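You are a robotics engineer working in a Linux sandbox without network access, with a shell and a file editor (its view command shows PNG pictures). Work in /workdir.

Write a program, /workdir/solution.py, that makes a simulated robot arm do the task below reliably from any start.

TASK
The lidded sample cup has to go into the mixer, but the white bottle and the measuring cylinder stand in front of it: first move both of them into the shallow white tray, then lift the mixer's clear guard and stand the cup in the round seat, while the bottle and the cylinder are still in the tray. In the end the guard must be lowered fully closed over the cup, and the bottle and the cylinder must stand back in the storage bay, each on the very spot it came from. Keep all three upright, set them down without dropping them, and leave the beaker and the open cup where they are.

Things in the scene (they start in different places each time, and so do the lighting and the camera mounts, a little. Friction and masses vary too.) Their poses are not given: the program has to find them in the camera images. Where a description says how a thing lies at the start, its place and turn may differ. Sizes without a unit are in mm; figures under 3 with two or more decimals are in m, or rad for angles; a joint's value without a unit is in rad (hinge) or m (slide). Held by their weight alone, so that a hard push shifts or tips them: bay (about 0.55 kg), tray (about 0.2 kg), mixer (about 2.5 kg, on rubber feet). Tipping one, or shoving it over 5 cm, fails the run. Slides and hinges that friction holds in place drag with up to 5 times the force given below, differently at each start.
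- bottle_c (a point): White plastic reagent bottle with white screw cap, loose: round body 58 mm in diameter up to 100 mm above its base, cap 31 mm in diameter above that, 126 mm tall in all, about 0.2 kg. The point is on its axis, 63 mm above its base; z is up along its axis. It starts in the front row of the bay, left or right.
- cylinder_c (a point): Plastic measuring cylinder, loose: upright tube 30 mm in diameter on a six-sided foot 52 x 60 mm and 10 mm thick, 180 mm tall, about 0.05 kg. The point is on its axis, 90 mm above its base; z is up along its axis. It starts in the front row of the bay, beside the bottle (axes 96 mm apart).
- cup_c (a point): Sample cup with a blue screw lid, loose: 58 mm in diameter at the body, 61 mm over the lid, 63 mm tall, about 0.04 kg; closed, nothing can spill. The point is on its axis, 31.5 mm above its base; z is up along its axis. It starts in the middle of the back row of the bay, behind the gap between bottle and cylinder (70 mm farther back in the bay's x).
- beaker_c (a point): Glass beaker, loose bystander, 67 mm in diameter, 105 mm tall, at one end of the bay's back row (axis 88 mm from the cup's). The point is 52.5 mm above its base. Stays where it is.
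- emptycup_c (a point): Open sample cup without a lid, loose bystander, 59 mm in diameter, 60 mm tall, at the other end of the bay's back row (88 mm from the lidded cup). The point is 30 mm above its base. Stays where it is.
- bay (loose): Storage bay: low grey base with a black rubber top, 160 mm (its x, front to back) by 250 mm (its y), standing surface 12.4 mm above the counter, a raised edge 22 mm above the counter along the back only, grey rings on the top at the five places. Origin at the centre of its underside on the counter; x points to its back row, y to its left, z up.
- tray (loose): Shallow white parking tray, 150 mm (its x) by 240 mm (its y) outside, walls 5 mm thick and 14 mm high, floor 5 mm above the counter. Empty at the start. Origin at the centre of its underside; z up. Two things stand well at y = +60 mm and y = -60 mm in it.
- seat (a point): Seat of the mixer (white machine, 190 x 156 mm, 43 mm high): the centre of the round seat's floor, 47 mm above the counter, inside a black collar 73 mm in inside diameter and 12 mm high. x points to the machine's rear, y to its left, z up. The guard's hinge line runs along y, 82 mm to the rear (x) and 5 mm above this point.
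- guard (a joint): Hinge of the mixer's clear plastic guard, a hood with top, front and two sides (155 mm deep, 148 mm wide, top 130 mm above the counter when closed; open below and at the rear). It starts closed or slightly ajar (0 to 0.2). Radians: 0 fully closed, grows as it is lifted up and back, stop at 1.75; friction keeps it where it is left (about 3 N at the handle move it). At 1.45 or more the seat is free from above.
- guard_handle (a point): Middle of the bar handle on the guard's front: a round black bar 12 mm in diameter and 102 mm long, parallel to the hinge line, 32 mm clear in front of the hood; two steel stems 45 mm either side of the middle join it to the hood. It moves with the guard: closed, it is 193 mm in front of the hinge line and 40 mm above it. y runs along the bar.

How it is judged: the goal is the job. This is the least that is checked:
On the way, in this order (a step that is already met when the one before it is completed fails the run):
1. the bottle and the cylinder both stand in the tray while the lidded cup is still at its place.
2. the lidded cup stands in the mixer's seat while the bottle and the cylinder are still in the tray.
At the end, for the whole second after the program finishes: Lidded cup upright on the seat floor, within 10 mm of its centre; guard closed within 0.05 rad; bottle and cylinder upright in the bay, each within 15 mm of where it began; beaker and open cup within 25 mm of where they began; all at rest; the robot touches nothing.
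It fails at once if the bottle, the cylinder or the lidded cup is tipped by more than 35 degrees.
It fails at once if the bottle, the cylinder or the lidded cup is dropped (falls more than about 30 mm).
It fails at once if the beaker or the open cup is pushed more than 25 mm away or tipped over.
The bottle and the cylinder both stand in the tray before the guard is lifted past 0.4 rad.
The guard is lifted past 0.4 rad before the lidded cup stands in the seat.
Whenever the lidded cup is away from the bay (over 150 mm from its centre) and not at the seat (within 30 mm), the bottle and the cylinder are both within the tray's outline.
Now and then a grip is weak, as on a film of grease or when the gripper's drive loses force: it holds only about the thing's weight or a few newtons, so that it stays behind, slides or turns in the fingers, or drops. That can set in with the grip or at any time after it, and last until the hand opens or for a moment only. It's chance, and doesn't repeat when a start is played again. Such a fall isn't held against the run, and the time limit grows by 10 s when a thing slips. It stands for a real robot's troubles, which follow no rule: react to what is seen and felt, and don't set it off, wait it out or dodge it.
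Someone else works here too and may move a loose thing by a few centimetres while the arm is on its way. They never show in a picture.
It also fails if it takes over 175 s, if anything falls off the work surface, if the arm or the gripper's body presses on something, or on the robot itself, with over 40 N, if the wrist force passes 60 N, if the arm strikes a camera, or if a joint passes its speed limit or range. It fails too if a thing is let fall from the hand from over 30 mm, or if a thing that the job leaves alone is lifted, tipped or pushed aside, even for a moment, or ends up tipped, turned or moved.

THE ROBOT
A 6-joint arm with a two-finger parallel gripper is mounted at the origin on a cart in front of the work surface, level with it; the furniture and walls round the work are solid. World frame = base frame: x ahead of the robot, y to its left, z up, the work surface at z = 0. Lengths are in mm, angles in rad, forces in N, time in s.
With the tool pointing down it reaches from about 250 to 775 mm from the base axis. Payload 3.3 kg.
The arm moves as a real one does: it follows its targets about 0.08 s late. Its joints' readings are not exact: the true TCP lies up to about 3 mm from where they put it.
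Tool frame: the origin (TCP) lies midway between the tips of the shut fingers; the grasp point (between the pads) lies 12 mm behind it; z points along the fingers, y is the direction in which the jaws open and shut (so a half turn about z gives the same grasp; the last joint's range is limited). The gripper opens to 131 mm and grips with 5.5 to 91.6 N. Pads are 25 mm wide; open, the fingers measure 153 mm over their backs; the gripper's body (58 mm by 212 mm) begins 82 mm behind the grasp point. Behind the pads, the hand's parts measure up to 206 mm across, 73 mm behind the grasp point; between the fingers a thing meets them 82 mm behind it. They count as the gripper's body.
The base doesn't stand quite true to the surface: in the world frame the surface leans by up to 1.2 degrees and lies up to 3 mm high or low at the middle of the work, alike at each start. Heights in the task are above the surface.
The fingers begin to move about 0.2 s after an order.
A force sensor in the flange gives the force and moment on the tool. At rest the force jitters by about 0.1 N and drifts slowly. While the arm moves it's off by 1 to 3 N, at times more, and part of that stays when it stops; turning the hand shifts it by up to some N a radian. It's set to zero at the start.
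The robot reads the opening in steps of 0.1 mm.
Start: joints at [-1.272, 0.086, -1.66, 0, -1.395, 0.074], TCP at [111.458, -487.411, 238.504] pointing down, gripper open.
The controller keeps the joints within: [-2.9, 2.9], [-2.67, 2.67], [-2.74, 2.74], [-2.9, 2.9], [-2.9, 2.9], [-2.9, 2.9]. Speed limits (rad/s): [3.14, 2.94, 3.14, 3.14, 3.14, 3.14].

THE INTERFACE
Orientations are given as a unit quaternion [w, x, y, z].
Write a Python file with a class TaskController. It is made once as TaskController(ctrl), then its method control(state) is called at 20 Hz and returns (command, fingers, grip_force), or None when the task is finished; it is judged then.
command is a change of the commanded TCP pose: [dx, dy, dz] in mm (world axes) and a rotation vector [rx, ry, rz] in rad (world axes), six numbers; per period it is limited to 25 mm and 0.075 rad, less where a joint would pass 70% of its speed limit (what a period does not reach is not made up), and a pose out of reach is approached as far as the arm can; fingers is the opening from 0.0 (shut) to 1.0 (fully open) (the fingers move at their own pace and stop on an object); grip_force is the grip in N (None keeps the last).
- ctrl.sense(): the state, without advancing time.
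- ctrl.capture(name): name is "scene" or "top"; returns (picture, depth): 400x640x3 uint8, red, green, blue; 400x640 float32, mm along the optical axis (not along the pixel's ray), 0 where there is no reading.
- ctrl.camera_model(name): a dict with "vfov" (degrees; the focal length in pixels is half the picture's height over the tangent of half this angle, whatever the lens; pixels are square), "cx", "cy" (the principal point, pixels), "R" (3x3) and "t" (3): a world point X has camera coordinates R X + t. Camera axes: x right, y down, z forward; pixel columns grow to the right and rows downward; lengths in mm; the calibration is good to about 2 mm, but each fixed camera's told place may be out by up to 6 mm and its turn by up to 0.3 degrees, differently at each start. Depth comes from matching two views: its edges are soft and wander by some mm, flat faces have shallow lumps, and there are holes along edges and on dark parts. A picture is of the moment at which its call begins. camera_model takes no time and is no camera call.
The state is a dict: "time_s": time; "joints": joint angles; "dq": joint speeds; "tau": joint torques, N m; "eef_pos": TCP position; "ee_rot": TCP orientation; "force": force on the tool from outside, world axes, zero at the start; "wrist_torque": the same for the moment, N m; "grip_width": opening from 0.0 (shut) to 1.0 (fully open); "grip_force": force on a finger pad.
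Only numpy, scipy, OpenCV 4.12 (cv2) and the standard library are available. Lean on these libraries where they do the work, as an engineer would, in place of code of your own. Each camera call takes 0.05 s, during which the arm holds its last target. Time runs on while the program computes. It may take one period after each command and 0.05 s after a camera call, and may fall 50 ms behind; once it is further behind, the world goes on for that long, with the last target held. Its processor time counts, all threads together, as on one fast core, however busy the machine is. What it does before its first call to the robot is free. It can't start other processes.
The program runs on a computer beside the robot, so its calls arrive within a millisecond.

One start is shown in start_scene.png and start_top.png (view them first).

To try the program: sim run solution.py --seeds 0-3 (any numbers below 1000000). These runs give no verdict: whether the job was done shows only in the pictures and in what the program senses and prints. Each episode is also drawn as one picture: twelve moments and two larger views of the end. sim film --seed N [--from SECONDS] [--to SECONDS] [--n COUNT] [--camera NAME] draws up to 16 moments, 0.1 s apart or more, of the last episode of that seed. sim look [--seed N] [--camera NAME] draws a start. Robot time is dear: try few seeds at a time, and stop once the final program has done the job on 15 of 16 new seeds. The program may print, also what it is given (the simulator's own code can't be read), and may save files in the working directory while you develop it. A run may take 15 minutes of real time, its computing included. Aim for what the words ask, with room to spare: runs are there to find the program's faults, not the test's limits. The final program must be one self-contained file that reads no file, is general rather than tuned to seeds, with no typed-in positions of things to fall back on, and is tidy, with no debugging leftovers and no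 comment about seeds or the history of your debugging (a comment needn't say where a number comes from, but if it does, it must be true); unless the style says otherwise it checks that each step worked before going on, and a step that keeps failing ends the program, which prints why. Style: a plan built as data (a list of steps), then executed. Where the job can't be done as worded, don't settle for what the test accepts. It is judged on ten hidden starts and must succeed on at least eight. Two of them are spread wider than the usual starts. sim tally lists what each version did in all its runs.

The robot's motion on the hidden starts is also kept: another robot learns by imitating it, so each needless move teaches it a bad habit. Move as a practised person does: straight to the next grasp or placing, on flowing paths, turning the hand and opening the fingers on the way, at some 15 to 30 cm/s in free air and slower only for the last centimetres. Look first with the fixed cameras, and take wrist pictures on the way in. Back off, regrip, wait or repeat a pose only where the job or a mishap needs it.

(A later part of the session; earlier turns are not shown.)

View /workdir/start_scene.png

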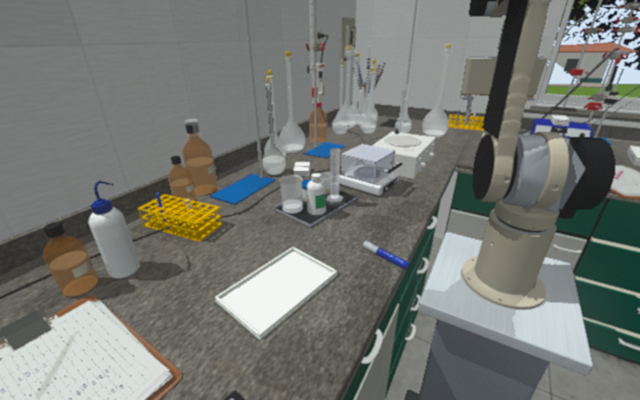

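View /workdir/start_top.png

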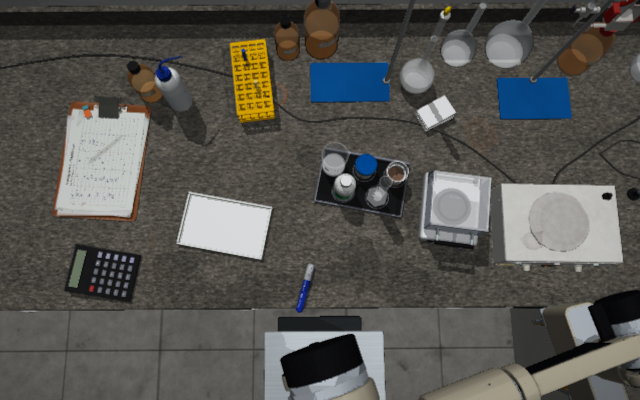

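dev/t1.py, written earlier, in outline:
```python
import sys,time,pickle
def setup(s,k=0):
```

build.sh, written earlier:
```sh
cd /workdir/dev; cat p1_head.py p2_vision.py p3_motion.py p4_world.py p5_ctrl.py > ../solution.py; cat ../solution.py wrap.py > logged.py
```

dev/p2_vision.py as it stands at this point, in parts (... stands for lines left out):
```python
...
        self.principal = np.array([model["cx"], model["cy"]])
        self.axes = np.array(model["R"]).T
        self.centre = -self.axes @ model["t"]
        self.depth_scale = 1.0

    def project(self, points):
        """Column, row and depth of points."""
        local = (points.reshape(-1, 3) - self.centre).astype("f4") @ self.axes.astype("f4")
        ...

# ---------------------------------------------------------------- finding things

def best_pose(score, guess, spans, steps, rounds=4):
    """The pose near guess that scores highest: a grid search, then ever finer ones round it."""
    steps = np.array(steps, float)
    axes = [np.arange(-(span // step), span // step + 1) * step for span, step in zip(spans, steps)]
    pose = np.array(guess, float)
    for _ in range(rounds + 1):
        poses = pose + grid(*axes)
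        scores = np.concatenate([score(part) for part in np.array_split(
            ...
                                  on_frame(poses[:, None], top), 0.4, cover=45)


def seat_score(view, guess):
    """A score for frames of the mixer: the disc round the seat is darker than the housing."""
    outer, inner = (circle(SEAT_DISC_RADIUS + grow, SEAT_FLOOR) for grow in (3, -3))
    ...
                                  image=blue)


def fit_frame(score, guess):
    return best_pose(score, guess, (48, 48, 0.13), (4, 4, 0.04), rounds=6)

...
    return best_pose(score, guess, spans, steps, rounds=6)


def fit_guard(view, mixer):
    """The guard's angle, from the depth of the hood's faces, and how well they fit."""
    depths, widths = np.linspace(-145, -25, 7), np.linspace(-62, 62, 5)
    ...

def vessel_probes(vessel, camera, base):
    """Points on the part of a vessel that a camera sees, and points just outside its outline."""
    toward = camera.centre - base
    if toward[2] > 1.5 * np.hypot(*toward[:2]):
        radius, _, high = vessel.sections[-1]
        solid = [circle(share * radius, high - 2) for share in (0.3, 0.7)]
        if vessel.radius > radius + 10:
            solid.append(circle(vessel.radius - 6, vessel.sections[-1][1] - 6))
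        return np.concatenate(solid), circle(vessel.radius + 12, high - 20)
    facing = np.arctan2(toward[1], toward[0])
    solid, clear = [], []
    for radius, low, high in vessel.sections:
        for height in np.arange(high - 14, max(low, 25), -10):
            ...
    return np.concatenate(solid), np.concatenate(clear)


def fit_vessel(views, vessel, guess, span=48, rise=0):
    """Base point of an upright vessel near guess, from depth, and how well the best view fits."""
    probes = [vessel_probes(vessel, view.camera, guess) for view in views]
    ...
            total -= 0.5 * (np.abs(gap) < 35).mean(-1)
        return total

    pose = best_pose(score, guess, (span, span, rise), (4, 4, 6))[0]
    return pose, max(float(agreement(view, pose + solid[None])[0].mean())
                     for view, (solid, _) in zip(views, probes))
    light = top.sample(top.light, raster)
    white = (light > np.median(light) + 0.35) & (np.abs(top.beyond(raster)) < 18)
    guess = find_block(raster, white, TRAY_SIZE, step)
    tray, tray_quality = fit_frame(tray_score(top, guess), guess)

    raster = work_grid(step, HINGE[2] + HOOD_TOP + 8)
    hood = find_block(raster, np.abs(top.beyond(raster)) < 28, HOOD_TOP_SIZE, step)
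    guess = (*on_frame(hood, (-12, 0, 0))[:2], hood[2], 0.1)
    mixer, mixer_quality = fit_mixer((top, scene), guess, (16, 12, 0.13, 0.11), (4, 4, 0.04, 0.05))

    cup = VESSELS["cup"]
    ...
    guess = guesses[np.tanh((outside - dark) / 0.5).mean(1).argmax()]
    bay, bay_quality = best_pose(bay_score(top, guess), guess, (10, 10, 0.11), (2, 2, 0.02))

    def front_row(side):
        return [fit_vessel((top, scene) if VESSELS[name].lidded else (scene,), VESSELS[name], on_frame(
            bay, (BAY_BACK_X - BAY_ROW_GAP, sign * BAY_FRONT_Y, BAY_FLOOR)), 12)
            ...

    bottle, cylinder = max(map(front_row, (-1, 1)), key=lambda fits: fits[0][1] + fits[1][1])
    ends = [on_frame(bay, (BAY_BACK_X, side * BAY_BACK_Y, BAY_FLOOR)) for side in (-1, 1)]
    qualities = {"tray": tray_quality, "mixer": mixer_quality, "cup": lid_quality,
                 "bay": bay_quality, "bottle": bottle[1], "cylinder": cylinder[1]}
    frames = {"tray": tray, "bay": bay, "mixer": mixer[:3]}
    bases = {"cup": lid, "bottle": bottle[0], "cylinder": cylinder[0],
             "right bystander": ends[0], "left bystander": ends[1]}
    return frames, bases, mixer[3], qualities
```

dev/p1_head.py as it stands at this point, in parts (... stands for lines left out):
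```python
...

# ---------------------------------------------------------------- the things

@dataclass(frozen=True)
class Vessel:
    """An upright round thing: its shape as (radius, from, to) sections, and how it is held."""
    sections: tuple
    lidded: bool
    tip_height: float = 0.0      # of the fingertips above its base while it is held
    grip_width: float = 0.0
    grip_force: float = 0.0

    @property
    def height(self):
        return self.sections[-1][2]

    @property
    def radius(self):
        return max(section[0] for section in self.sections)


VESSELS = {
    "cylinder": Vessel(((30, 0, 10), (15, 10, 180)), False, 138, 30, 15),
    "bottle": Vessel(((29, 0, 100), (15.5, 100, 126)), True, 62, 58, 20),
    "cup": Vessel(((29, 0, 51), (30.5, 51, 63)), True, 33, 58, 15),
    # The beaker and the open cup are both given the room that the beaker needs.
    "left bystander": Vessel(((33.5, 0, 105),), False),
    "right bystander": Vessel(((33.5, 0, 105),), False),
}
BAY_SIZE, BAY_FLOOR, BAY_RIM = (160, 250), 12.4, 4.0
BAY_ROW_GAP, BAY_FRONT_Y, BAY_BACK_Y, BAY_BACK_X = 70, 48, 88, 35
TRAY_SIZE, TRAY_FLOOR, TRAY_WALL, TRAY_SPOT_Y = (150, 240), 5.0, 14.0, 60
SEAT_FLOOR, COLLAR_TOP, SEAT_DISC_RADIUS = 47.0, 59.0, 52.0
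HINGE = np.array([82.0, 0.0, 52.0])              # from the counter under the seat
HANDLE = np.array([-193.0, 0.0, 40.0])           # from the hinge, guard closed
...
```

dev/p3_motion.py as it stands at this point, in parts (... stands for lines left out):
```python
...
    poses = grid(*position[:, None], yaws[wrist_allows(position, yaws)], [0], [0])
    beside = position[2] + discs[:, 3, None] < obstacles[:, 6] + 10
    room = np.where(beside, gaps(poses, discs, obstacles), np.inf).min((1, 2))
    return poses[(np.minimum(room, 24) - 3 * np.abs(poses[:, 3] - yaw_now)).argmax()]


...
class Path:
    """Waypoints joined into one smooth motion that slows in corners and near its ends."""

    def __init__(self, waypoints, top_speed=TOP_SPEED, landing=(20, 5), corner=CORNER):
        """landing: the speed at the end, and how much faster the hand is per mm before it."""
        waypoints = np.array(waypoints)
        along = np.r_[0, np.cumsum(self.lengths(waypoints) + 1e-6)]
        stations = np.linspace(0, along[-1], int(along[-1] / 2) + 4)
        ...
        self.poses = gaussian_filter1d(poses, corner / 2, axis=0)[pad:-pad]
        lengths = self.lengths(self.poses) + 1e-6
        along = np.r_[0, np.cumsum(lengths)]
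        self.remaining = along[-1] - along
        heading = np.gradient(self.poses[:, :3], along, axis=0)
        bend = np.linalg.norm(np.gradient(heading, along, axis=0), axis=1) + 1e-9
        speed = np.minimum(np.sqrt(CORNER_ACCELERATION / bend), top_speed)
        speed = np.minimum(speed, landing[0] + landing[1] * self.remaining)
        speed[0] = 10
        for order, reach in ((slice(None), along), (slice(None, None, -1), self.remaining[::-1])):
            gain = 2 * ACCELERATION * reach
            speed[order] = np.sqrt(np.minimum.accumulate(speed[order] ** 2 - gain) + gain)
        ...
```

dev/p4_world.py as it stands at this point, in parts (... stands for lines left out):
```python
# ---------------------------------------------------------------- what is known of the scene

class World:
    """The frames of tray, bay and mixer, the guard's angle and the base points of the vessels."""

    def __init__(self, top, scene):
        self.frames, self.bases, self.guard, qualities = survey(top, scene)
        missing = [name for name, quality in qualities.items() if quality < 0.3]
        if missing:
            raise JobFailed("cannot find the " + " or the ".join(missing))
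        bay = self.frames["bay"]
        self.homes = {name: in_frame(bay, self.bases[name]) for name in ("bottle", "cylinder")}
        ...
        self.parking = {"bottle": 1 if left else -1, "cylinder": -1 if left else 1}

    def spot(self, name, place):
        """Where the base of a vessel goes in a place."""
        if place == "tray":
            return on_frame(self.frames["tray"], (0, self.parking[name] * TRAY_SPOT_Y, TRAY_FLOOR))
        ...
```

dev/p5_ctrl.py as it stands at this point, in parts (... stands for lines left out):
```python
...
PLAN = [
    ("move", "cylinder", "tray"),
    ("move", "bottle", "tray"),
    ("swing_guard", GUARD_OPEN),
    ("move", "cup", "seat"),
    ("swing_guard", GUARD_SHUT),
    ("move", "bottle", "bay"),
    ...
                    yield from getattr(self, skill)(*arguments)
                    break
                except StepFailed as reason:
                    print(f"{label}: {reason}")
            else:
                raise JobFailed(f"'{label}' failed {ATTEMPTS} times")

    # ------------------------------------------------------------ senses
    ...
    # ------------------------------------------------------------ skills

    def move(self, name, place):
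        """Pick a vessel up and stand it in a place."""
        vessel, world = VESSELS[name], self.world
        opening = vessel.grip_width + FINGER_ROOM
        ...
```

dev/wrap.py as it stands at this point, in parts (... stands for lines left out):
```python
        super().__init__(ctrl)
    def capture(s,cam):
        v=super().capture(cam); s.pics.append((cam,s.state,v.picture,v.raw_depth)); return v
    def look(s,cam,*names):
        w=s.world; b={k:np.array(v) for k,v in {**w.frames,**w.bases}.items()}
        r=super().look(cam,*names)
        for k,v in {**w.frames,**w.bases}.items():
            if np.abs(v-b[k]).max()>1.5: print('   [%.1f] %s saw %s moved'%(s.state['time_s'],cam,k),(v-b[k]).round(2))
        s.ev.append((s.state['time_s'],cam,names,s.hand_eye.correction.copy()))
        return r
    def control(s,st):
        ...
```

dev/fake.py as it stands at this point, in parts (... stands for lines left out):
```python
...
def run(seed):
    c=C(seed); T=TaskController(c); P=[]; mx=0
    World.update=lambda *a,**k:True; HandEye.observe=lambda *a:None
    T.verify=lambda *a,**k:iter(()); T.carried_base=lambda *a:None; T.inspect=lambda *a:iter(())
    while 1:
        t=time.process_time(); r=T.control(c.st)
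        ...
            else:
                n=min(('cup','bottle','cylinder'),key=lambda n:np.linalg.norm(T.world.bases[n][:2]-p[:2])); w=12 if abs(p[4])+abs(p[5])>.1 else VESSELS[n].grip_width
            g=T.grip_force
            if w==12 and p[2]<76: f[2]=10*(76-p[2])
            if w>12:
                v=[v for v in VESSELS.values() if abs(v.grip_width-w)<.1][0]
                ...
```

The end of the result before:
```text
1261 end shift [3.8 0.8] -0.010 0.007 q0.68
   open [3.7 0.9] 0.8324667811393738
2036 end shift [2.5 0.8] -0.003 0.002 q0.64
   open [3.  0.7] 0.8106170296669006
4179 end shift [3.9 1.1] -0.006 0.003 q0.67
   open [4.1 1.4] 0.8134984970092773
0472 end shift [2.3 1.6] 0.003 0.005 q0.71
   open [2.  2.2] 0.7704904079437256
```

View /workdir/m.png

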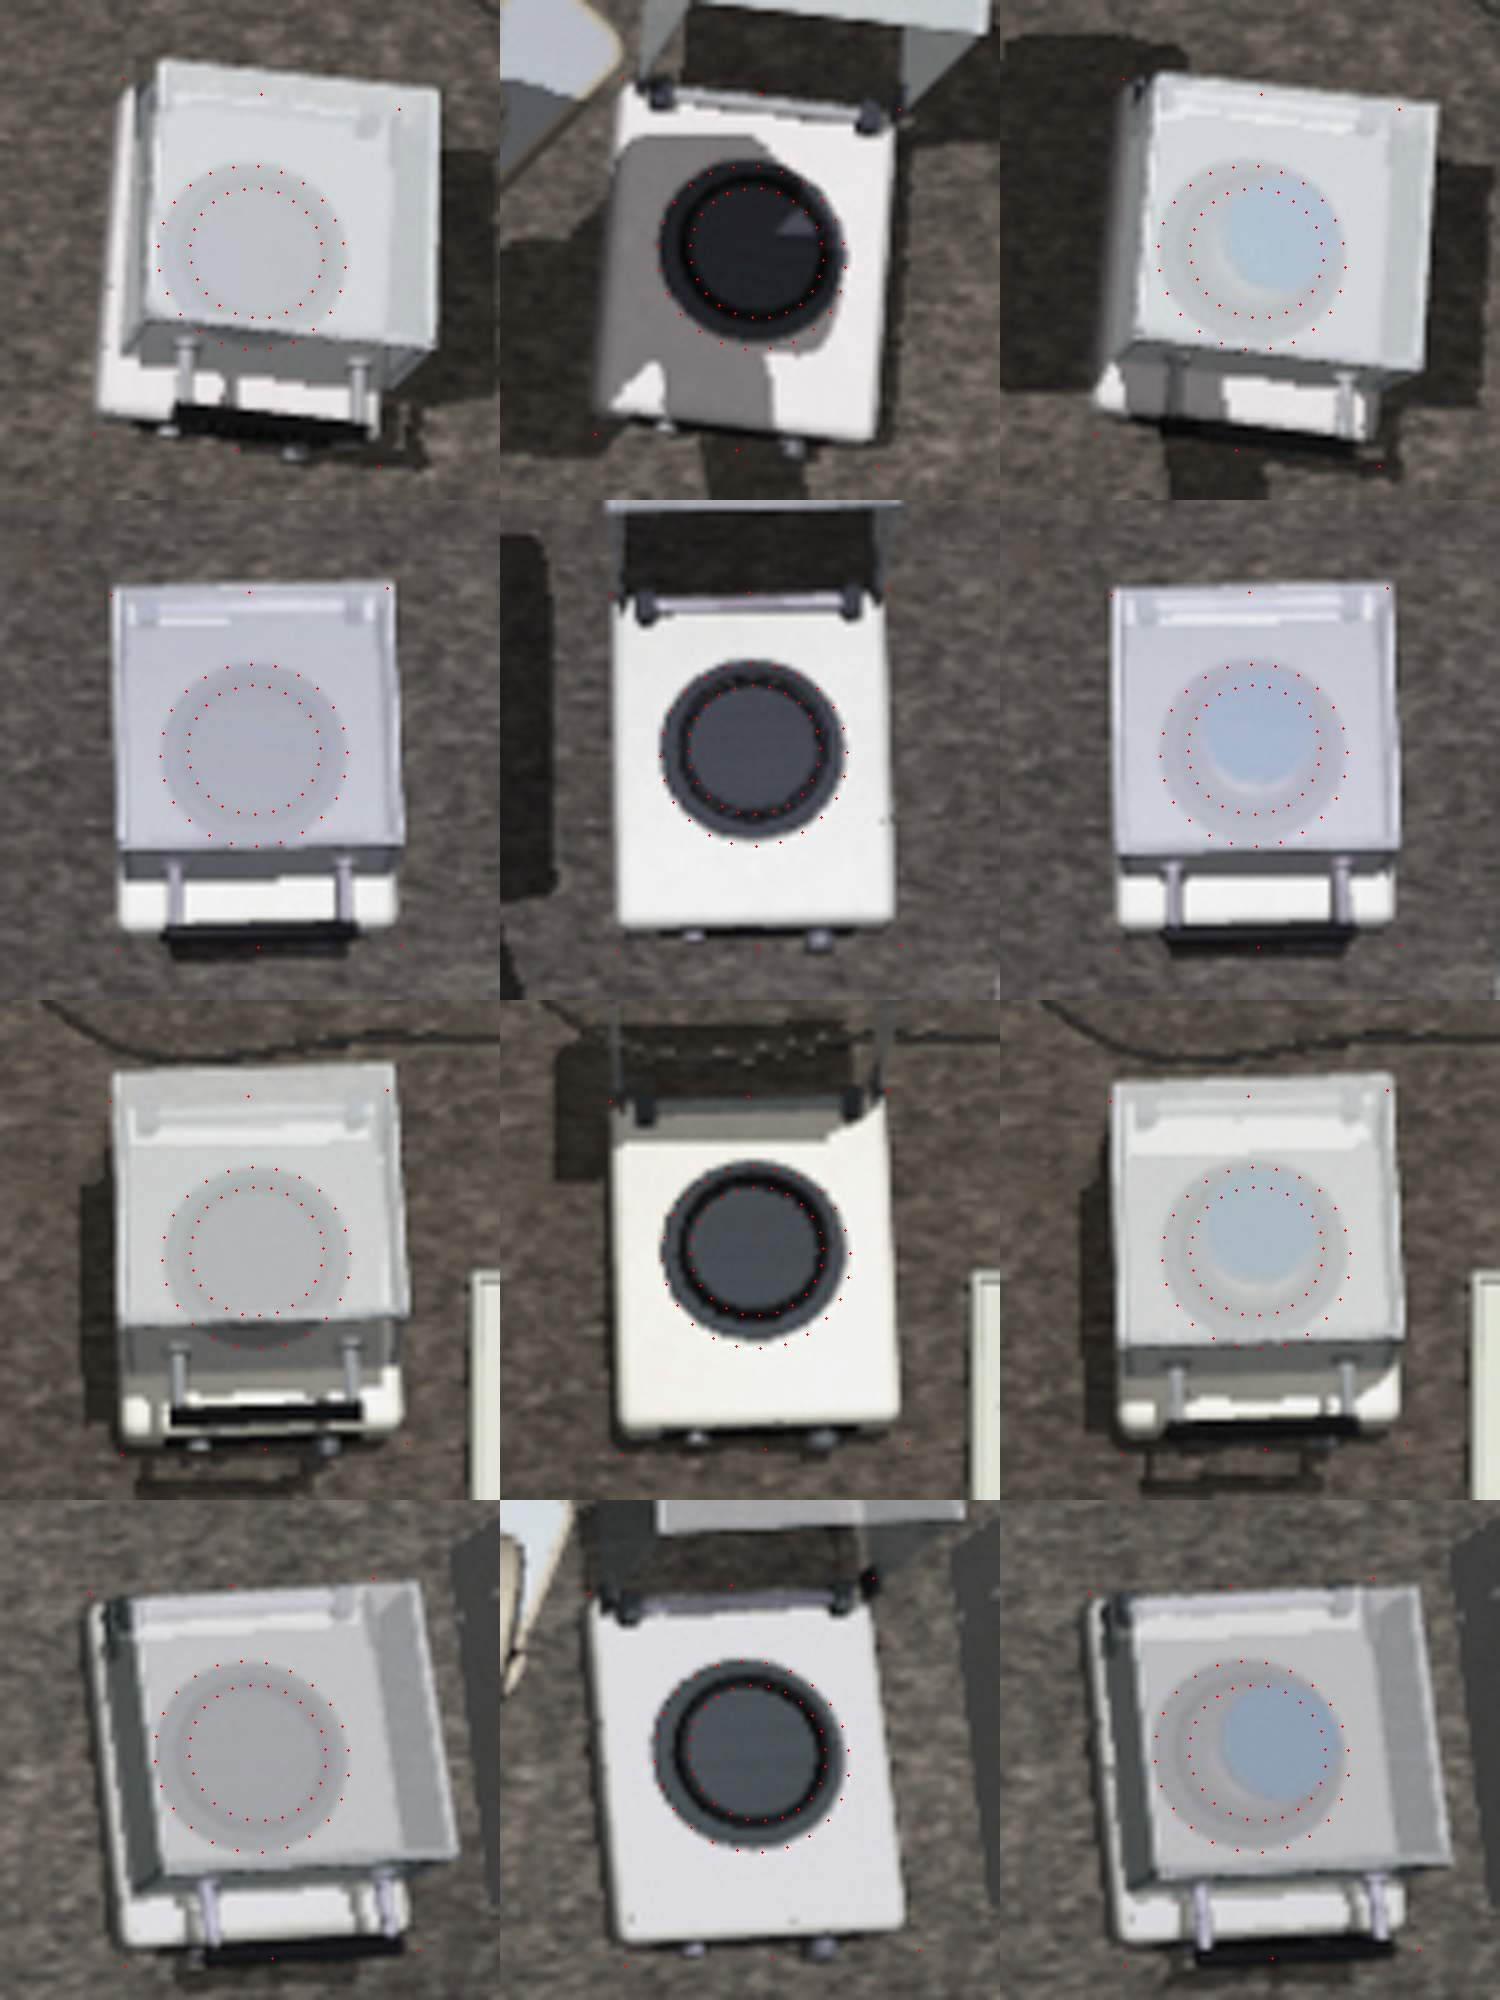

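```bash
cd /workdir/dev; python3 - <<'E'
t=open('p2_vision.py').read()
a=t.index('def fit_frame'); b=t.index('def fit_guard')
t=t[:a]+'''def mixer_score(views, guess):
    """A score for (x, y, yaw, guard angle) with the guard down: seat disc, hood top and bar."""
    top = views[0]
    hood_middle = np.array([HOOD_TOP_SIZE[0] / 2 - HOOD_DEPTH, 0, 0], "f4")
    hood = [rectangle(HOOD_TOP_SIZE, grow, HOOD_TOP, 8) + hood_middle for grow in (-2.5, 2.5)]
    disc = [circle(SEAT_DISC_RADIUS + grow, SEAT_FLOOR) for grow in (3, -3)]
    bar = np.tile(grid([0], np.linspace(-36, 36, 6), [0]) + HANDLE, (2, 1)).astype("f4")
    along = on_frame((0, 0, guess[2]), (0, 1, 0))

    def score(poses):
        frames, angles = poses[:, None, :3], poses[:, None, 3]
        total = contrast(top, *(on_frame(frames, points) for points in disc), 0.12)
        total += contrast(top, *(on_frame(frames, on_guard(angles, edge)) for edge in hood), 0.6)
        axis = on_frame(frames, on_guard(angles, bar))
        for view in views:
            across = np.cross(view.camera.centre - axis[0, 0], along)
            beside = np.repeat([[-1], [1]], 6, 0) * across / np.linalg.norm(across)
            total += 0.5 * contrast(view, axis + 9 * beside, axis + 3 * beside, 0.7)
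        return total / (2 + 0.5 * len(views))

    return score


'''+t[b:]
t=t.replace("fit_frame(tray_score(top, guess), guess)","best_pose(tray_score(top, guess), guess, (24, 24, 0.13), (3, 3, 0.03))")
t=t.replace("fit_mixer((top, scene), guess, (16, 12, 0.13, 0.11), (4, 4, 0.04, 0.05))","best_pose(mixer_score((top, scene), guess), guess,\n                                     (16, 12, 0.13, 0.11), (4, 4, 0.04, 0.05))")
t=t.replace("def best_pose(score, guess, spans, steps, rounds=4):","def best_pose(score, guess, spans, steps):").replace("for _ in range(rounds + 1):","for _ in range(7):")
t=t.replace("def fit_vessel(views, vessel, guess, span=48, rise=0):","def fit_vessel(views, vessel, guess, span):").replace("(span, span, rise), (4, 4, 6)","(span, span, 0), (4, 4, 1)")
t=t.replace('''    if toward[2] > 1.5 * np.hypot(*toward[:2]):
        radius''','''    if camera.overhead:
        radius''').replace('''    toward = camera.centre - base
    if camera.overhead''','''    if camera.overhead''').replace('''    facing = np.arctan2(toward[1], toward[0])
    solid, clear''','''    facing = np.arctan2(camera.centre[1] - base[1], camera.centre[0] - base[0])
    solid, clear''')
t=t.replace('''        self.depth_scale = 1.0
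''','''        self.depth_scale = 1.0
        self.overhead = self.axes[2, 2] < -0.8
''')
a=t.index('    def front_row(side)'); b=t.index('    qualities = {')
t=t[:a]+'''    def front_spot(side):
        return on_frame(bay, (BAY_BACK_X - BAY_ROW_GAP, side * BAY_FRONT_Y, BAY_FLOOR))

    bottle, cylinder = max(((fit_vessel((top, scene), VESSELS["bottle"], front_spot(side), 12),
                             fit_vessel((scene,), VESSELS["cylinder"], front_spot(-side), 12))
                            for side in (-1, 1)), key=lambda fits: fits[0][1] + fits[1][1])
'''+t[b:]
t=t.replace(''', "cylinder": cylinder[0],
             "right bystander": ends[0], "left bystander": ends[1]}''',''', "cylinder": cylinder[0]}''')
open('p2_vision.py','w').write(t)

t=open('p1_head.py').read()
a=t.index('@dataclass'); b=t.index('BAY_SIZE,')
t=t[:a]+'''@dataclass(frozen=True)
class Vessel:
    """An upright round thing: its shape as (radius, from, to) sections, and how it is held."""
    sections: tuple
    tip_height: float       # of the fingertips above its base
    grip_width: float
    grip_force: float

    @property
    def height(self):
        return self.sections[-1][2]

    @property
    def radius(self):
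        return max(section[0] for section in self.sections)


VESSELS = {
    "cylinder": Vessel(((30, 0, 10), (15, 10, 180)), tip_height=138, grip_width=30, grip_force=15),
    "bottle": Vessel(((29, 0, 100), (15.5, 100, 126)), tip_height=62, grip_width=58, grip_force=20),
    "cup": Vessel(((29, 0, 51), (30.5, 51, 63)), tip_height=33, grip_width=58, grip_force=15),
}
BEAKER_RADIUS, BEAKER_HEIGHT = 33.5, 105.0
'''+t[b:]
open('p1_head.py','w').write(t)

t=open('p3_motion.py').read()
t=t.replace('''    def __init__(self, waypoints, top_speed=TOP_SPEED, landing=(20, 5), corner=CORNER):
        """landing: the speed at the end, and how much faster the hand is per mm before it."""
''','''    def __init__(self, waypoints, start_speed=0.0, top_speed=TOP_SPEED, landing=(20, 5),
                 corner=CORNER):
        """landing: the speed at the end, and how much faster the hand is per mm before it."""
''').replace("        speed[0] = 10\n","        speed = np.minimum(speed, max(start_speed, 15) + 8 * along)\n").replace("self.remaining","remaining")
t=t.replace('''    return poses[(np.minimum(room, 24)''','''    if room.max() < 2:
        raise JobFailed("there is no room for the hand")
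    return poses[(np.minimum(room, 24)''')
open('p3_motion.py','w').write(t)
E
cat > p4_world.py <<'E'
# ---------------------------------------------------------------- what is known of the scene

class World:
    """The frames of tray, bay and mixer, the guard's angle and the base points of the vessels."""

    def __init__(self, top, scene):
        self.frames, self.bases, self.guard, qualities = survey(top, scene)
        missing = [name for name, quality in qualities.items() if quality < 0.3]
        if missing:
            raise JobFailed("cannot find the " + " or the ".join(missing))
        self.homes = {name: in_frame(self.frames["bay"], base) for name, base in self.bases.items()}
        self.held = None

    def spot(self, name, place):
        """Where the base of a vessel goes in a place."""
        if place == "tray":
            side = np.sign(self.homes[name][1])
            return on_frame(self.frames["tray"], (0, side * TRAY_SPOT_Y, TRAY_FLOOR))
        if place == "bay":
            return on_frame(self.frames["bay"], self.homes[name])
        return on_frame(self.frames["mixer"], (0, 0, SEAT_FLOOR))

    def stands_in(self, name, place):
        base = self.bases[name]
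        if place == "tray":
            room = np.divide(TRAY_SIZE, 2) - VESSELS[name].radius
            return bool((np.abs(in_frame(self.frames["tray"], base)[:2]) < room).all())
        return bool(np.linalg.norm(base - self.spot(name, place)) < 9)

    def floor_under(self, point):
        """The height of what a vessel at this place would stand on."""
        for name, size, floor in (("tray", TRAY_SIZE, TRAY_FLOOR), ("bay", BAY_SIZE, BAY_FLOOR),
                                  ("mixer", MIXER_SIZE, SEAT_FLOOR)):
            if (np.abs(in_frame(self.frames[name], point)[:2]) < np.divide(size, 2)).all():
                return floor
        return 0.0

    def handle(self, angle):
        return on_frame(self.frames["mixer"], on_guard(angle, HANDLE))

    def guard_angle(self, bar):
        """The guard's angle when its bar is at this point."""
        x, _, z = in_frame(self.frames["mixer"], bar) - HINGE
        return np.arctan2(z, -x) - np.arctan2(HANDLE[2], -HANDLE[0])

    def bystanders(self):
        return on_frame(self.frames["bay"], grid([BAY_BACK_X], (-BAY_BACK_Y, BAY_BACK_Y), [0]))

    def obstacles(self, *leave_out):
        """The things as the rounded blocks that gaps() takes."""
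        mixer = self.frames["mixer"]

        def block(low, high, half_width, top):
            middle = on_frame(mixer, ((low + high) / 2, 0, 0))
            return (*middle[:2], mixer[2], (high - low) / 2, half_width, 0, top)

        hood = on_guard(self.guard, grid((-HOOD_DEPTH, 0.0), [0], (0, HOOD_TOP)))
        bar = on_guard(self.guard, HANDLE)
        blocks = {"mixer": [block(-105, 95, MIXER_SIZE[1] / 2, COLLAR_TOP)],
                  "guard": [block(hood[:, 0].min(), hood[:, 0].max(), 74, hood[:, 2].max()),
                            block(bar[0] - 6, bar[0] + 6, 51, bar[2] + 6)],
                  # The open cup is given as much room as the beaker.
                  "bystanders": [(*base[:2], 0, 0, 0, BEAKER_RADIUS, BAY_FLOOR + BEAKER_HEIGHT)
                                 for base in self.bystanders()]}
        for name, base in self.bases.items():
            blocks[name] = [(*base[:2], 0, 0, 0, radius, base[2] + high)
                            for radius, _, high in VESSELS[name].sections]
        return np.array([row for name, rows in blocks.items() if name not in leave_out
                         for row in rows], "f4")

    def update(self, view):
        """Follow whatever this view shows to have moved."""
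        overhead = view.camera.overhead
        for name, score in (("tray", tray_score), ("bay", bay_score)):
            self.follow_frame(name, score(view, self.frames[name]), 0.3 if overhead else 0.45, 8)
        mixer = self.frames["mixer"]
        if overhead and self.guard > 1:
            self.follow_frame("mixer", seat_score(view), 0.35, 0, turn=0)
        elif overhead:
            score = mixer_score([view], mixer)
            self.follow_frame("mixer", lambda poses: score(np.insert(poses, 3, self.guard, 1)),
                              0.5, 5, turn=0)
        for name, base in self.bases.items():
            if name != self.held:
                found, quality = self.sight(view, name, base, 48)
                if quality > 0.6 and np.linalg.norm(found - base) > (10 if overhead else 5):
                    self.bases[name] = found

    def follow_frame(self, name, score, least_quality, least_move, turn=0.09):
        frame = self.frames[name]
        now = score(frame[None])[0]
        span = 6 if now > 0.45 else 52
        found, quality = best_pose(score, frame, (span, span, turn), (4, 4, 0.08))
        move = np.linalg.norm((found - frame) * (1, 1, 100))
        if quality > max(least_quality, now + 0.03 + 0.004 * move) and move > least_move:
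            self.frames[name] = found

    def sight(self, view, name, guess, span):
        """The base point near guess at which a view shows a vessel, and how well it does."""
        if name == "cup":
            found, quality = best_pose(lid_score(view, guess), guess, (span, span, 0), (4, 4, 1))
        elif name == "cylinder" and view.camera.overhead:
            return guess, 0.0       # from above, its thin open tube gives no usable depth
        else:
            found, quality = fit_vessel([view], VESSELS[name], guess, span)
        others = [base for other, base in self.bases.items() if other not in (name, self.held)]
        apart = np.linalg.norm((np.r_[others, self.bystanders()] - found)[:, :2], axis=1).min()
        return found, quality if apart > 40 else 0.0

    def search(self, views, name, around):
        """Look for a vessel standing on any surface near a point; returns whether it was found."""
        finds = [self.sight(view, name, np.r_[around[:2], floor], 90) for view in views
                 for floor in (0.0, TRAY_FLOOR, BAY_FLOOR, SEAT_FLOOR)]
        finds = [(quality, base) for base, quality in finds
                 if quality > 0.55 and base[2] == self.floor_under(base)]
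        if finds:
            self.bases[name] = max(finds, key=lambda find: find[0])[1]
        return bool(finds)


E
cat > p5_ctrl.py <<'E'
# ---------------------------------------------------------------- the plan

@dataclass(frozen=True)
class Step:
    """A skill of TaskController, its arguments, and the (vessel, place) pairs it relies on."""
    skill: str
    arguments: tuple = ()
    needs: tuple = ()


GUARD_OPEN, GUARD_SHUT = 1.62, 0.0
PARKED = (("cylinder", "tray"), ("bottle", "tray"))

# The tall cylinder leaves the bay first and comes back last, so that it is never in the hand's way.
PLAN = [
    Step("move", ("cylinder", "tray")),
    Step("move", ("bottle", "tray")),
    Step("swing_guard", (GUARD_OPEN,), needs=PARKED),
    Step("move", ("cup", "seat"), needs=PARKED),
    Step("swing_guard", (GUARD_SHUT,), needs=(("cup", "seat"),)),
    Step("move", ("bottle", "bay")),
    Step("move", ("cylinder", "bay"), needs=(("bottle", "bay"),)),
    Step("withdraw", needs=(("bottle", "bay"), ("cylinder", "bay"))),
]

ATTEMPTS = 4
FINGER_ROOM = 30.0                          # the jaws open this much wider than a vessel
CARRY_HEIGHT = 55.0
HANDLE_TILT, HANDLE_DEPTH = 0.25, 16.0      # lean of the hand; bar behind the fingertips
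HANDLE_OPENING, HANDLE_FORCE = 36.0, 20.0
CLOSING_FORCE = 8.0
DOWN = np.array([0.0, 0.0, -1.0])


class TaskController:
    """Runs PLAN. The skills and motions are generators that yield once a period."""

    def __init__(self, ctrl):
        self.ctrl = ctrl
        self.state = ctrl.sense()
        self.cameras = {name: Camera(ctrl.camera_model(name)) for name in ("top", "scene")}
        self.hand_eye = self.world = None
        self.pose = None                    # the wanted hand pose
        self.velocity = np.zeros(3)
        self.sent = self.reported_pose()    # the arm's target, in the base frame
        self.slack = np.zeros(3)            # fades out, so that a new calibration makes no jerk
        self.clear_above = 0.0              # the hand backs off to this height before it crosses
        self.opening, self.grip_force = JAW_SPAN, None
        self.forces = deque(maxlen=8)
        self.job = self.run_plan()

    def control(self, state):
        self.state = state
        self.forces.append(state["force"])
        try:
            next(self.job)
        except StopIteration:
            return None
        except JobFailed as reason:
            print("Stopped:", reason)
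            return None
        self.slack *= 0.7
        position, rotation = self.hand_eye.to_base(self.pose[:3], tool_rotation(self.pose))
        step = position + self.slack - self.sent[0]
        turn = (rotation * self.sent[1].inv()).as_rotvec()
        step *= min(1, 24 / (np.linalg.norm(step) + 1e-9))
        turn *= min(1, 0.072 / (np.linalg.norm(turn) + 1e-9))
        self.sent = self.sent[0] + step, Rotation.from_rotvec(turn) * self.sent[1]
        return np.r_[step, turn], self.opening / JAW_SPAN, self.grip_force

    def run_plan(self):
        self.first_look()
        for step in PLAN:
            yield from self.perform(step)

    def perform(self, step):
        """Put right what a step relies on, then try it until it has worked."""
        label = " ".join(map(str, (step.skill, *step.arguments)))
        for _ in range(ATTEMPTS):
            for need in step.needs:
                if not self.world.stands_in(*need):
                    print(f"{label}: the {need[0]} is not on its spot in the {need[1]}")
                    yield from self.perform(Step("move", need))
            try:
                yield from getattr(self, step.skill)(*step.arguments)
                return
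            except StepFailed as reason:
                print(f"{label}: {reason}")
        raise JobFailed(f"'{label}' failed {ATTEMPTS} times")

    # ------------------------------------------------------------ senses

    def reported_pose(self):
        return self.state["eef_pos"], Rotation.from_quat(self.state["ee_rot"], scalar_first=True)

    def tcp(self):
        return self.hand_eye.to_counter(*self.reported_pose())[0]

    def width(self):
        return self.state["grip_width"] * JAW_SPAN

    def steady_force(self):
        """The force on the hand a moment ago; the sensor's offset wanders, so changes count."""
        return np.median(list(self.forces)[:5], axis=0)

    def capture(self, camera):
        self.state = self.ctrl.sense()
        return View(self.cameras[camera], *self.ctrl.capture(camera))

    def first_look(self):
        views = self.capture("top"), self.capture("scene")
        self.hand_eye = HandEye(*align_cameras(views))
        position, rotation = self.hand_eye.to_counter(*self.sent)
        heading, pointing = rotation.apply([[1, 0, 0], [0, 0, 1]])
        self.pose = np.r_[position, np.arctan2(heading[1], heading[0]), pointing[1], -pointing[0]]
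        self.world = World(*views)

    def look(self, camera):
        """Take a picture; refine the calibration and follow whatever has moved."""
        view = self.capture(camera)
        before = self.hand_eye.to_base(self.pose[:3], Rotation.identity())[0]
        self.hand_eye.observe(view, *self.reported_pose())
        self.slack += before - self.hand_eye.to_base(self.pose[:3], Rotation.identity())[0]
        self.world.update(view)
        return view

    # ------------------------------------------------------------ motions

    def wait(self, seconds):
        for _ in range(round(seconds / PERIOD)):
            yield

    def follow(self, path, looks=(), opening=None, interrupt=lambda: False):
        """Run along a path, taking looks (time, camera) and setting the opening on the way.

        Returns whether the end was reached, which it is not if interrupt() turns true.
        """
        looks = deque(sorted(look for look in looks if look[0] > 0))
        time, look_due, away = 0.0, False, path.time_away(25)
        while time < path.duration:
            # The arm holds its target during a picture; the steps either side make up for that.
            if look_due:
                self.look(looks.popleft()[1])
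                time, look_due = time + 1.5 * PERIOD, False
            else:
                look_due = bool(looks) and time + 2 * PERIOD >= looks[0][0]
                time += 1.5 * PERIOD if look_due else PERIOD
            if interrupt():
                return False
            if time > away:
                self.opening, self.clear_above = opening or self.opening, 0.0
            self.pose = path.at(time)
            self.velocity = (path.at(time + PERIOD) - self.pose)[:3] / PERIOD
            yield
        return True

    def brake(self):
        while np.linalg.norm(self.velocity) > 25:
            self.velocity *= 0.55
            self.pose[:3] += self.velocity * PERIOD
            yield
        self.velocity = np.zeros(3)

    def route(self, goal, hover, opening=0.0, **timing):
        """A path that backs off, crosses clear of everything and comes down on goal from hover."""
        onward = self.pose + np.r_[0.1 * self.velocity[:2], 0, 0, 0, 0]
        start, end, held = onward.copy(), goal.copy(), self.world.held
        start[:3] -= tool_rotation(start).apply((0, 0, max(self.clear_above - start[2], 0)))
        if np.linalg.norm((goal - start)[:2]) < 60:
            hover = np.clip(start[2] - goal[2], 0.7 * hover, hover)
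        end[:3] -= tool_rotation(goal).apply((0, 0, hover))
        discs = hand_discs(max(self.width(), opening), VESSELS.get(held))
        over = crossing(start, end, discs, self.world.obstacles(held), 5 if held else 1.2)
        return Path([self.pose, onward, start, *over, end, goal],
                    np.linalg.norm(self.velocity), **timing)

    def pursue(self, aim, hover, last_looks, opening=0.0, mishap=lambda goal: False, **timing):
        """Go to the pose aim(), steering anew if pictures taken on the way change it.

        last_looks are (camera, height above the goal). Ends early if mishap(goal) turns true.
        """
        for _ in range(2 * ATTEMPTS):
            goal = aim()
            path = self.route(goal, hover, opening, **timing)
            looks = [(path.time_within(200), "top"), (path.time_within(110), "scene")]
            looks += [(path.time_within(15, height), camera) for camera, height in last_looks]
            arrived = yield from self.follow(
                path, looks, opening, lambda: mishap(goal) or np.linalg.norm((aim() - goal)[:3]) > 3)
            if arrived or mishap(goal):
                return
        raise JobFailed("the goal keeps moving")

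    def press(self, rest, threshold, reach, speed=12.0):
        """Creep down until the force rises above rest; returns whether it did within reach."""
        self.velocity = np.zeros(3)
        for _ in range(round(reach / speed / PERIOD)):
            if self.state["force"][2] - rest[2] > threshold:
                self.pose[2] = min(self.tcp()[2] + 0.3, self.pose[2] + 2.5)
                return True
            self.pose[2] -= speed * PERIOD
            yield
        return False

    def grip(self, width, force):
        """Shut the fingers, gently at first. Returns the force on the hand before they touched."""
        self.opening, self.grip_force = 0.0, CLOSING_FORCE
        yield
        self.look("top")
        yield from self.wait(0.1)
        rest = self.state["force"]
        for _ in range(25):
            yield
            if self.state["grip_force"] > 2 and self.width() < width + 4:
                break
        self.grip_force = force
        yield from self.wait(0.1)
        return rest if abs(self.width() - width) < 4 else None

    def release(self, opening):
        """Open the fingers. Returns a side view of what was let go."""
        self.opening = opening
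        yield
        self.look("top")
        for _ in range(20):
            yield
            if self.width() > opening - 15:
                break
        self.world.held = None
        return self.look("scene")

    def find(self, search, what):
        """Back off and try search(views); if the arm hides too much, swing it aside and retry."""
        risen = self.pose.copy()
        risen[:3] -= tool_rotation(risen).apply((0, 0, max(self.clear_above - risen[2], 5)))
        bearing = np.arctan2(risen[1], risen[0])
        bearing += -0.6 if bearing > -0.2 else 0.6
        aside = np.r_[430 * np.cos(bearing), 430 * np.sin(bearing), 300,
                      np.clip(risen[3], bearing - 2.4, bearing + 2.4), 0, 0]
        for path in (lambda: Path([self.pose, risen], landing=(40, 8)),
                     lambda: self.route(aside, 0, landing=(40, 8))):
            yield from self.follow(path())
            yield from self.wait(0.15)
            if search([self.look("top"), self.look("scene")]):
                return
        raise JobFailed(f"cannot find {what}")

    # ------------------------------------------------------------ moving a vessel

    def move(self, name, place):
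        """Pick a vessel up and stand it in a place."""
        yield from self.pick(name)
        yield from self.put(name, place)
        if not self.world.stands_in(name, place):
            raise StepFailed("it does not stand on its spot")

    def vessel_pose(self, name, base, yaw_now):
        """The hand round a vessel that stands at base."""
        vessel = VESSELS[name]
        return roomy_pose(base + (0, 0, vessel.tip_height), yaw_now,
                          hand_discs(vessel.grip_width + FINGER_ROOM),
                          self.world.obstacles(name, "mixer"))

    def pick(self, name):
        vessel, world, yaw = VESSELS[name], self.world, self.pose[3]
        hover = vessel.height - vessel.tip_height + 35
        yield from self.pursue(lambda: self.vessel_pose(name, world.bases[name], yaw), hover,
                               [("scene", hover + 5)], vessel.grip_width + FINGER_ROOM)
        world.held = name
        if (yield from self.grip(vessel.grip_width, vessel.grip_force)) is None:
            yield from self.let_go(name, sure=False)
            raise StepFailed("the fingers did not close on it")
        self.clear_above = self.pose[2] + CARRY_HEIGHT

    def put(self, name, place):
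        """Carry the held vessel low, round what is in the way, and set it down by touch."""
        vessel, world, yaw, width = VESSELS[name], self.world, self.pose[3], self.width()

        def aim():
            return self.vessel_pose(name, world.spot(name, place) + (0, 0, 3.5), yaw)

        def slipped():
            return abs(self.width() - width) > 5

        def mishap(goal):
            landing = self.velocity[2] < 0 and np.linalg.norm((self.pose - goal)[:2]) < 12
            return slipped() or (landing and (self.state["force"] - self.steady_force())[2] > 6)

        last_looks = [("top", 50), ("scene", 25)] if place != "seat" else []
        for _ in range(ATTEMPTS):
            yield from self.pursue(aim, CARRY_HEIGHT - 5, last_looks, mishap=mishap,
                                   top_speed=250, landing=(13, 4))
            if slipped():
                yield from self.recover(name)
                raise StepFailed("it slipped in the fingers")
            spot = world.spot(name, place)
            touched = yield from self.press(self.steady_force(), 2.5, self.pose[2] - aim()[2] + 12)
            as_expected = touched and abs(self.tcp()[2] - vessel.tip_height - spot[2]) < 6
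            if as_expected:
                break
            # Either it has slid down in the fingers, or its place has been moved from under it.
            self.look("top")
            self.look("scene")
            if np.linalg.norm(world.spot(name, place) - spot) < 5:
                break
            self.clear_above = self.pose[2] + 30
        world.bases[name] = np.r_[self.pose[:2], spot[2]]
        yield from self.let_go(name, sure=as_expected and not slipped())

    def let_go(self, name, sure):
        """Release a vessel; unless sure of where it stands, back off and look for it."""
        vessel, world, around = VESSELS[name], self.world, self.tcp()
        yield from self.release(vessel.grip_width + FINGER_ROOM)
        self.clear_above = world.floor_under(around) + vessel.height + 30
        if not sure:
            yield from self.find(lambda views: world.search(views, name, around),
                                 f"the {name} standing upright")

    def recover(self, name):
        """After a slip: stop, set down whatever still hangs in the fingers, and find the vessel."""
        yield from self.brake()
        yield from self.wait(0.2)
        if self.width() > 10:
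            lowest = self.world.floor_under(self.tcp()) + VESSELS[name].tip_height - 4
            yield from self.press(self.steady_force(), 3, self.pose[2] - lowest, speed=35)
        yield from self.let_go(name, sure=False)

    # ------------------------------------------------------------ the guard

    def handle_pose(self, angle, yaw_now):
        """The hand on the bar: jaws across it, leaning away from the hood."""
        yaw, bar = self.world.frames["mixer"][2], self.world.handle(angle)
        yaws = yaw + np.array([-0.5, 0.5]) * np.pi
        yaws = yaws[wrist_allows(bar, yaws)]
        pose = np.r_[bar, yaws[np.abs(yaws - yaw_now).argmin()],
                     HANDLE_TILT * np.sin(yaw), -HANDLE_TILT * np.cos(yaw)]
        pose[:3] += tool_rotation(pose).apply((0, 0, HANDLE_DEPTH))
        return pose

    def held_angle(self):
        """The guard's angle, judged from where the hand is."""
        bar = self.tcp() - tool_rotation(self.pose).apply((0, 0, HANDLE_DEPTH))
        return self.world.guard_angle(bar)

    def sight_guard(self, views, least_quality=0.25):
        """Read the guard's angle from the best view; returns whether any was good enough."""
        angle, quality = max((fit_guard(view, self.world.frames["mixer"]) for view in views),
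                             key=lambda fit: fit[1])
        if quality > least_quality:
            self.world.guard = max(angle, 0.0)
        return quality > least_quality

    def swing_guard(self, target):
        """Take the guard by its bar and swing it open, or shut until it is felt to rest."""
        world, yaw = self.world, self.pose[3]
        yield from self.pursue(lambda: self.handle_pose(world.guard, yaw), 50, [], HANDLE_OPENING)
        rest = yield from self.grip(BAR_WIDTH, HANDLE_FORCE)
        swung = rest is not None and (yield from self.swing(max(target, 0.025), rest))
        if swung and target == GUARD_SHUT:
            swung = yield from self.press(self.steady_force(), 5, 16)
        world.guard = max(self.held_angle(), 0.0)
        view = yield from self.release(HANDLE_OPENING)
        self.clear_above = self.pose[2] + 50
        felt = world.guard
        if not swung:
            yield from self.find(self.sight_guard, "the guard")
        elif self.sight_guard([view], 0.45) and abs(world.guard - felt) < 0.07:
            world.guard = felt
        if abs(world.guard - target) > (0.04 if target == GUARD_SHUT else 0.12):
            raise StepFailed(f"the guard is at {world.guard:.2f} rad")

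    def swing(self, target, rest):
        """Move the bar round the hinge, giving way across the arc. Returns whether it stayed held."""
        world, yaw = self.world, self.pose[3]
        arc = [self.handle_pose(angle, yaw) for angle in np.linspace(world.guard, target, 30)]
        path = Path(arc, top_speed=150, landing=(12, 4), corner=3)
        give = (self.pose - arc[0])[:3]
        for time in np.arange(PERIOD, path.duration + PERIOD, PERIOD):
            angle = self.held_angle()
            tangent = world.handle(angle + 0.01) - world.handle(angle)
            tangent /= np.linalg.norm(tangent)
            force = self.state["force"] - rest
            if abs(self.width() - BAR_WIDTH) > 4 or np.linalg.norm(force) > 38:
                self.pose[:3] = (self.pose[:3] + self.tcp()) / 2
                return False
            across = force - tangent * (force @ tangent)
            give += 0.04 * across * max(0, 1 - 2 / (np.linalg.norm(across) + 1e-9))
            self.note = (angle, force @ tangent, across, give.copy())
            self.pose = path.at(time) + np.r_[give, 0, 0, 0]
            yield
        self.note = None
        return True

    def withdraw(self):
        """Lift the hand clear of the last thing it set down."""
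        goal = self.pose.copy()
        goal[2] = max(goal[2], self.clear_above) + 15
        yield from self.follow(Path([self.pose, goal], landing=(40, 8)))
        yield from self.wait(0.15)
E
sed -i 's/^def seat_score(view, guess):/def seat_score(view):/' p2_vision.py
sed -i 's/^SEAT_FLOOR, COLLAR_TOP/MIXER_SIZE = (190, 156)\nSEAT_FLOOR, COLLAR_TOP/' p1_head.py
sed -i '/^DOWN = /d' p5_ctrl.py
python3 - <<'E'
t=open('wrap.py').read().replace("def look(s,cam,*names):","def look(s,cam):").replace("look(cam,*names)","look(cam)").replace("cam,names,","cam,(),")
open('wrap.py','w').write(t)
t=open('fake.py').read().replace("T.verify=lambda *a,**k:iter(());","T.sight_guard=lambda *a,**k:False;").replace("if w==12 and p[2]<76: f[2]=10*(76-p[2])","if w==12 and p[2]<76.5: f[2]=10*(76.5-p[2])")
open('fake.py','w').write(t)
E
sh build.sh; OMP_NUM_THREADS=1 python3 fake.py $(seq 0 23) ; python3 - <<'E'
from t1 import *
for s in (0,9):
    V,_=setup(s); P=V[0].cloud().reshape(-1,3)
    for h in (60,150,280):
        print(h,[ (y,int(np.percentile(q[:,0],1)) if len(q:=P[(abs(P[:,1]-y)<30)&(P[:,2]>h)&(P[:,0]>735)])>3 else None) for y in range(-420,500,60)])
E
```

```text
Stopped: cannot find the cup standing upright
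0 T 28.4 cpu 0.047 j6 1.90 turn 3.5 rmin 340 rmax 694 zmax 300
Stopped: cannot find the cup standing upright
1 T 32.3 cpu 0.037 j6 1.97 turn 4.2 rmin 354 rmax 747 zmax 300
Stopped: cannot find the cup standing upright
2 T 28.6 cpu 0.038 j6 2.46 turn 4.5 rmin 393 rmax 693 zmax 300
Stopped: cannot find the cup standing upright
3 T 32.2 cpu 0.043 j6 2.12 turn 4.2 rmin 320 rmax 674 zmax 300
Stopped: cannot find the cup standing upright
4 T 28.8 cpu 0.037 j6 2.40 turn 4.2 rmin 353 rmax 642 zmax 300
Stopped: cannot find the cup standing upright
5 T 28.1 cpu 0.044 j6 2.41 turn 3.6 rmin 357 rmax 688 zmax 300
Stopped: cannot find the cup standing upright
6 T 27.8 cpu 0.038 j6 2.18 turn 3.4 rmin 369 rmax 676 zmax 300
Stopped: cannot find the cup standing upright
7 T 28.9 cpu 0.040 j6 1.89 turn 4.1 rmin 345 rmax 744 zmax 300
Stopped: cannot find the cup standing upright
8 T 28.9 cpu 0.039 j6 2.43 turn 4.2 rmin 425 rmax 738 zmax 300
Stopped: cannot find the cup standing upright
9 T 29.5 cpu 0.040 j6 2.44 turn 3.7 rmin 367 rmax 737 zmax 300
Stopped: cannot find the cup standing upright
10 T 28.7 cpu 0.039 j6 1.79 turn 4.0 rmin 344 rmax 749 zmax 300
Stopped: cannot find the cup standing upright
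11 T 28.2 cpu 0.042 j6 2.25 turn 3.3 rmin 413 rmax 743 zmax 300
Stopped: cannot find the cup standing upright
12 T 29.2 cpu 0.043 j6 2.05 turn 4.2 rmin 340 rmax 757 zmax 300
Stopped: cannot find the cup standing upright
13 T 29.2 cpu 0.041 j6 2.12 turn 3.6 rmin 336 rmax 699 zmax 300
Stopped: cannot find the cup standing upright
14 T 31.4 cpu 0.047 j6 2.16 turn 4.0 rmin 317 rmax 716 zmax 300
Stopped: cannot find the cup standing upright
15 T 29.4 cpu 0.036 j6 2.32 turn 3.2 rmin 373 rmax 645 zmax 300
Stopped: cannot find the cup standing upright
16 T 29.4 cpu 0.044 j6 1.91 turn 3.3 rmin 414 rmax 755 zmax 300
Stopped: cannot find the cup standing upright
17 T 28.8 cpu 0.048 j6 2.36 turn 3.7 rmin 353 rmax 643 zmax 300
Stopped: cannot find the cup standing upright
18 T 28.8 cpu 0.047 j6 2.36 turn 4.0 rmin 420 rmax 670 zmax 300
Stopped: cannot find the cup standing upright
19 T 31.3 cpu 0.050 j6 2.12 turn 3.2 rmin 354 rmax 758 zmax 300
Stopped: cannot find the cup standing upright
20 T 28.9 cpu 0.051 j6 1.54 turn 4.1 rmin 398 rmax 735 zmax 300
Stopped: cannot find the cup standing upright
21 T 28.8 cpu 0.044 j6 2.28 turn 3.5 rmin 409 rmax 708 zmax 300
Stopped: cannot find the cup standing upright
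22 T 28.9 cpu 0.048 j6 2.40 turn 4.1 rmin 430 rmax 717 zmax 300
Stopped: cannot find the cup standing upright
23 T 28.0 cpu 0.053 j6 2.46 turn 4.6 rmin 353 rmax 681 zmax 300
60 [(-420, 898), (-360, 901), (-300, 817), (-240, 821), (-180, 859), (-120, 1053), (-60, 937), (0, 930), (60, 930), (120, 930), (180, 826), (240, 913), (300, 1054), (360, 779), (420, 772), (480, 797)]
150 [(-420, 932), (-360, None), (-300, 851), (-240, 854), (-180, 860), (-120, None), (-60, 942), (0, 930), (60, 950), (120, 950), (180, None), (240, None), (300, None), (360, 786), (420, 780), (480, 822)]
280 [(-420, 932), (-360, None), (-300, 851), (-240, 853), (-180, 867), (-120, None), (-60, None), (0, None), (60, None), (120, None), (180, None), (240, None), (300, None), (360, None), (420, None), (480, None)]
60 [(-420, 904), (-360, 902), (-300, 824), (-240, 827), (-180, 863), (-120, 1057), (-60, 948), (0, 937), (60, 941), (120, 936), (180, 829), (240, 918), (300, 1053), (360, 787), (420, 773), (480, 802)]
150 [(-420, 941), (-360, 1074), (-300, 856), (-240, 856), (-180, 872), (-120, None), (-60, 950), (0, 941), (60, 952), (120, 956), (180, None), (240, None), (300, None), (360, 790), (420, 779), (480, 829)]
280 [(-420, 940), (-360, None), (-300, 857), (-240, 861), (-180, 872), (-120, None), (-60, None), (0, None), (60, None), (120, None), (180, None), (240, None), (300, None), (360, None), (420, None), (480, None)]
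```

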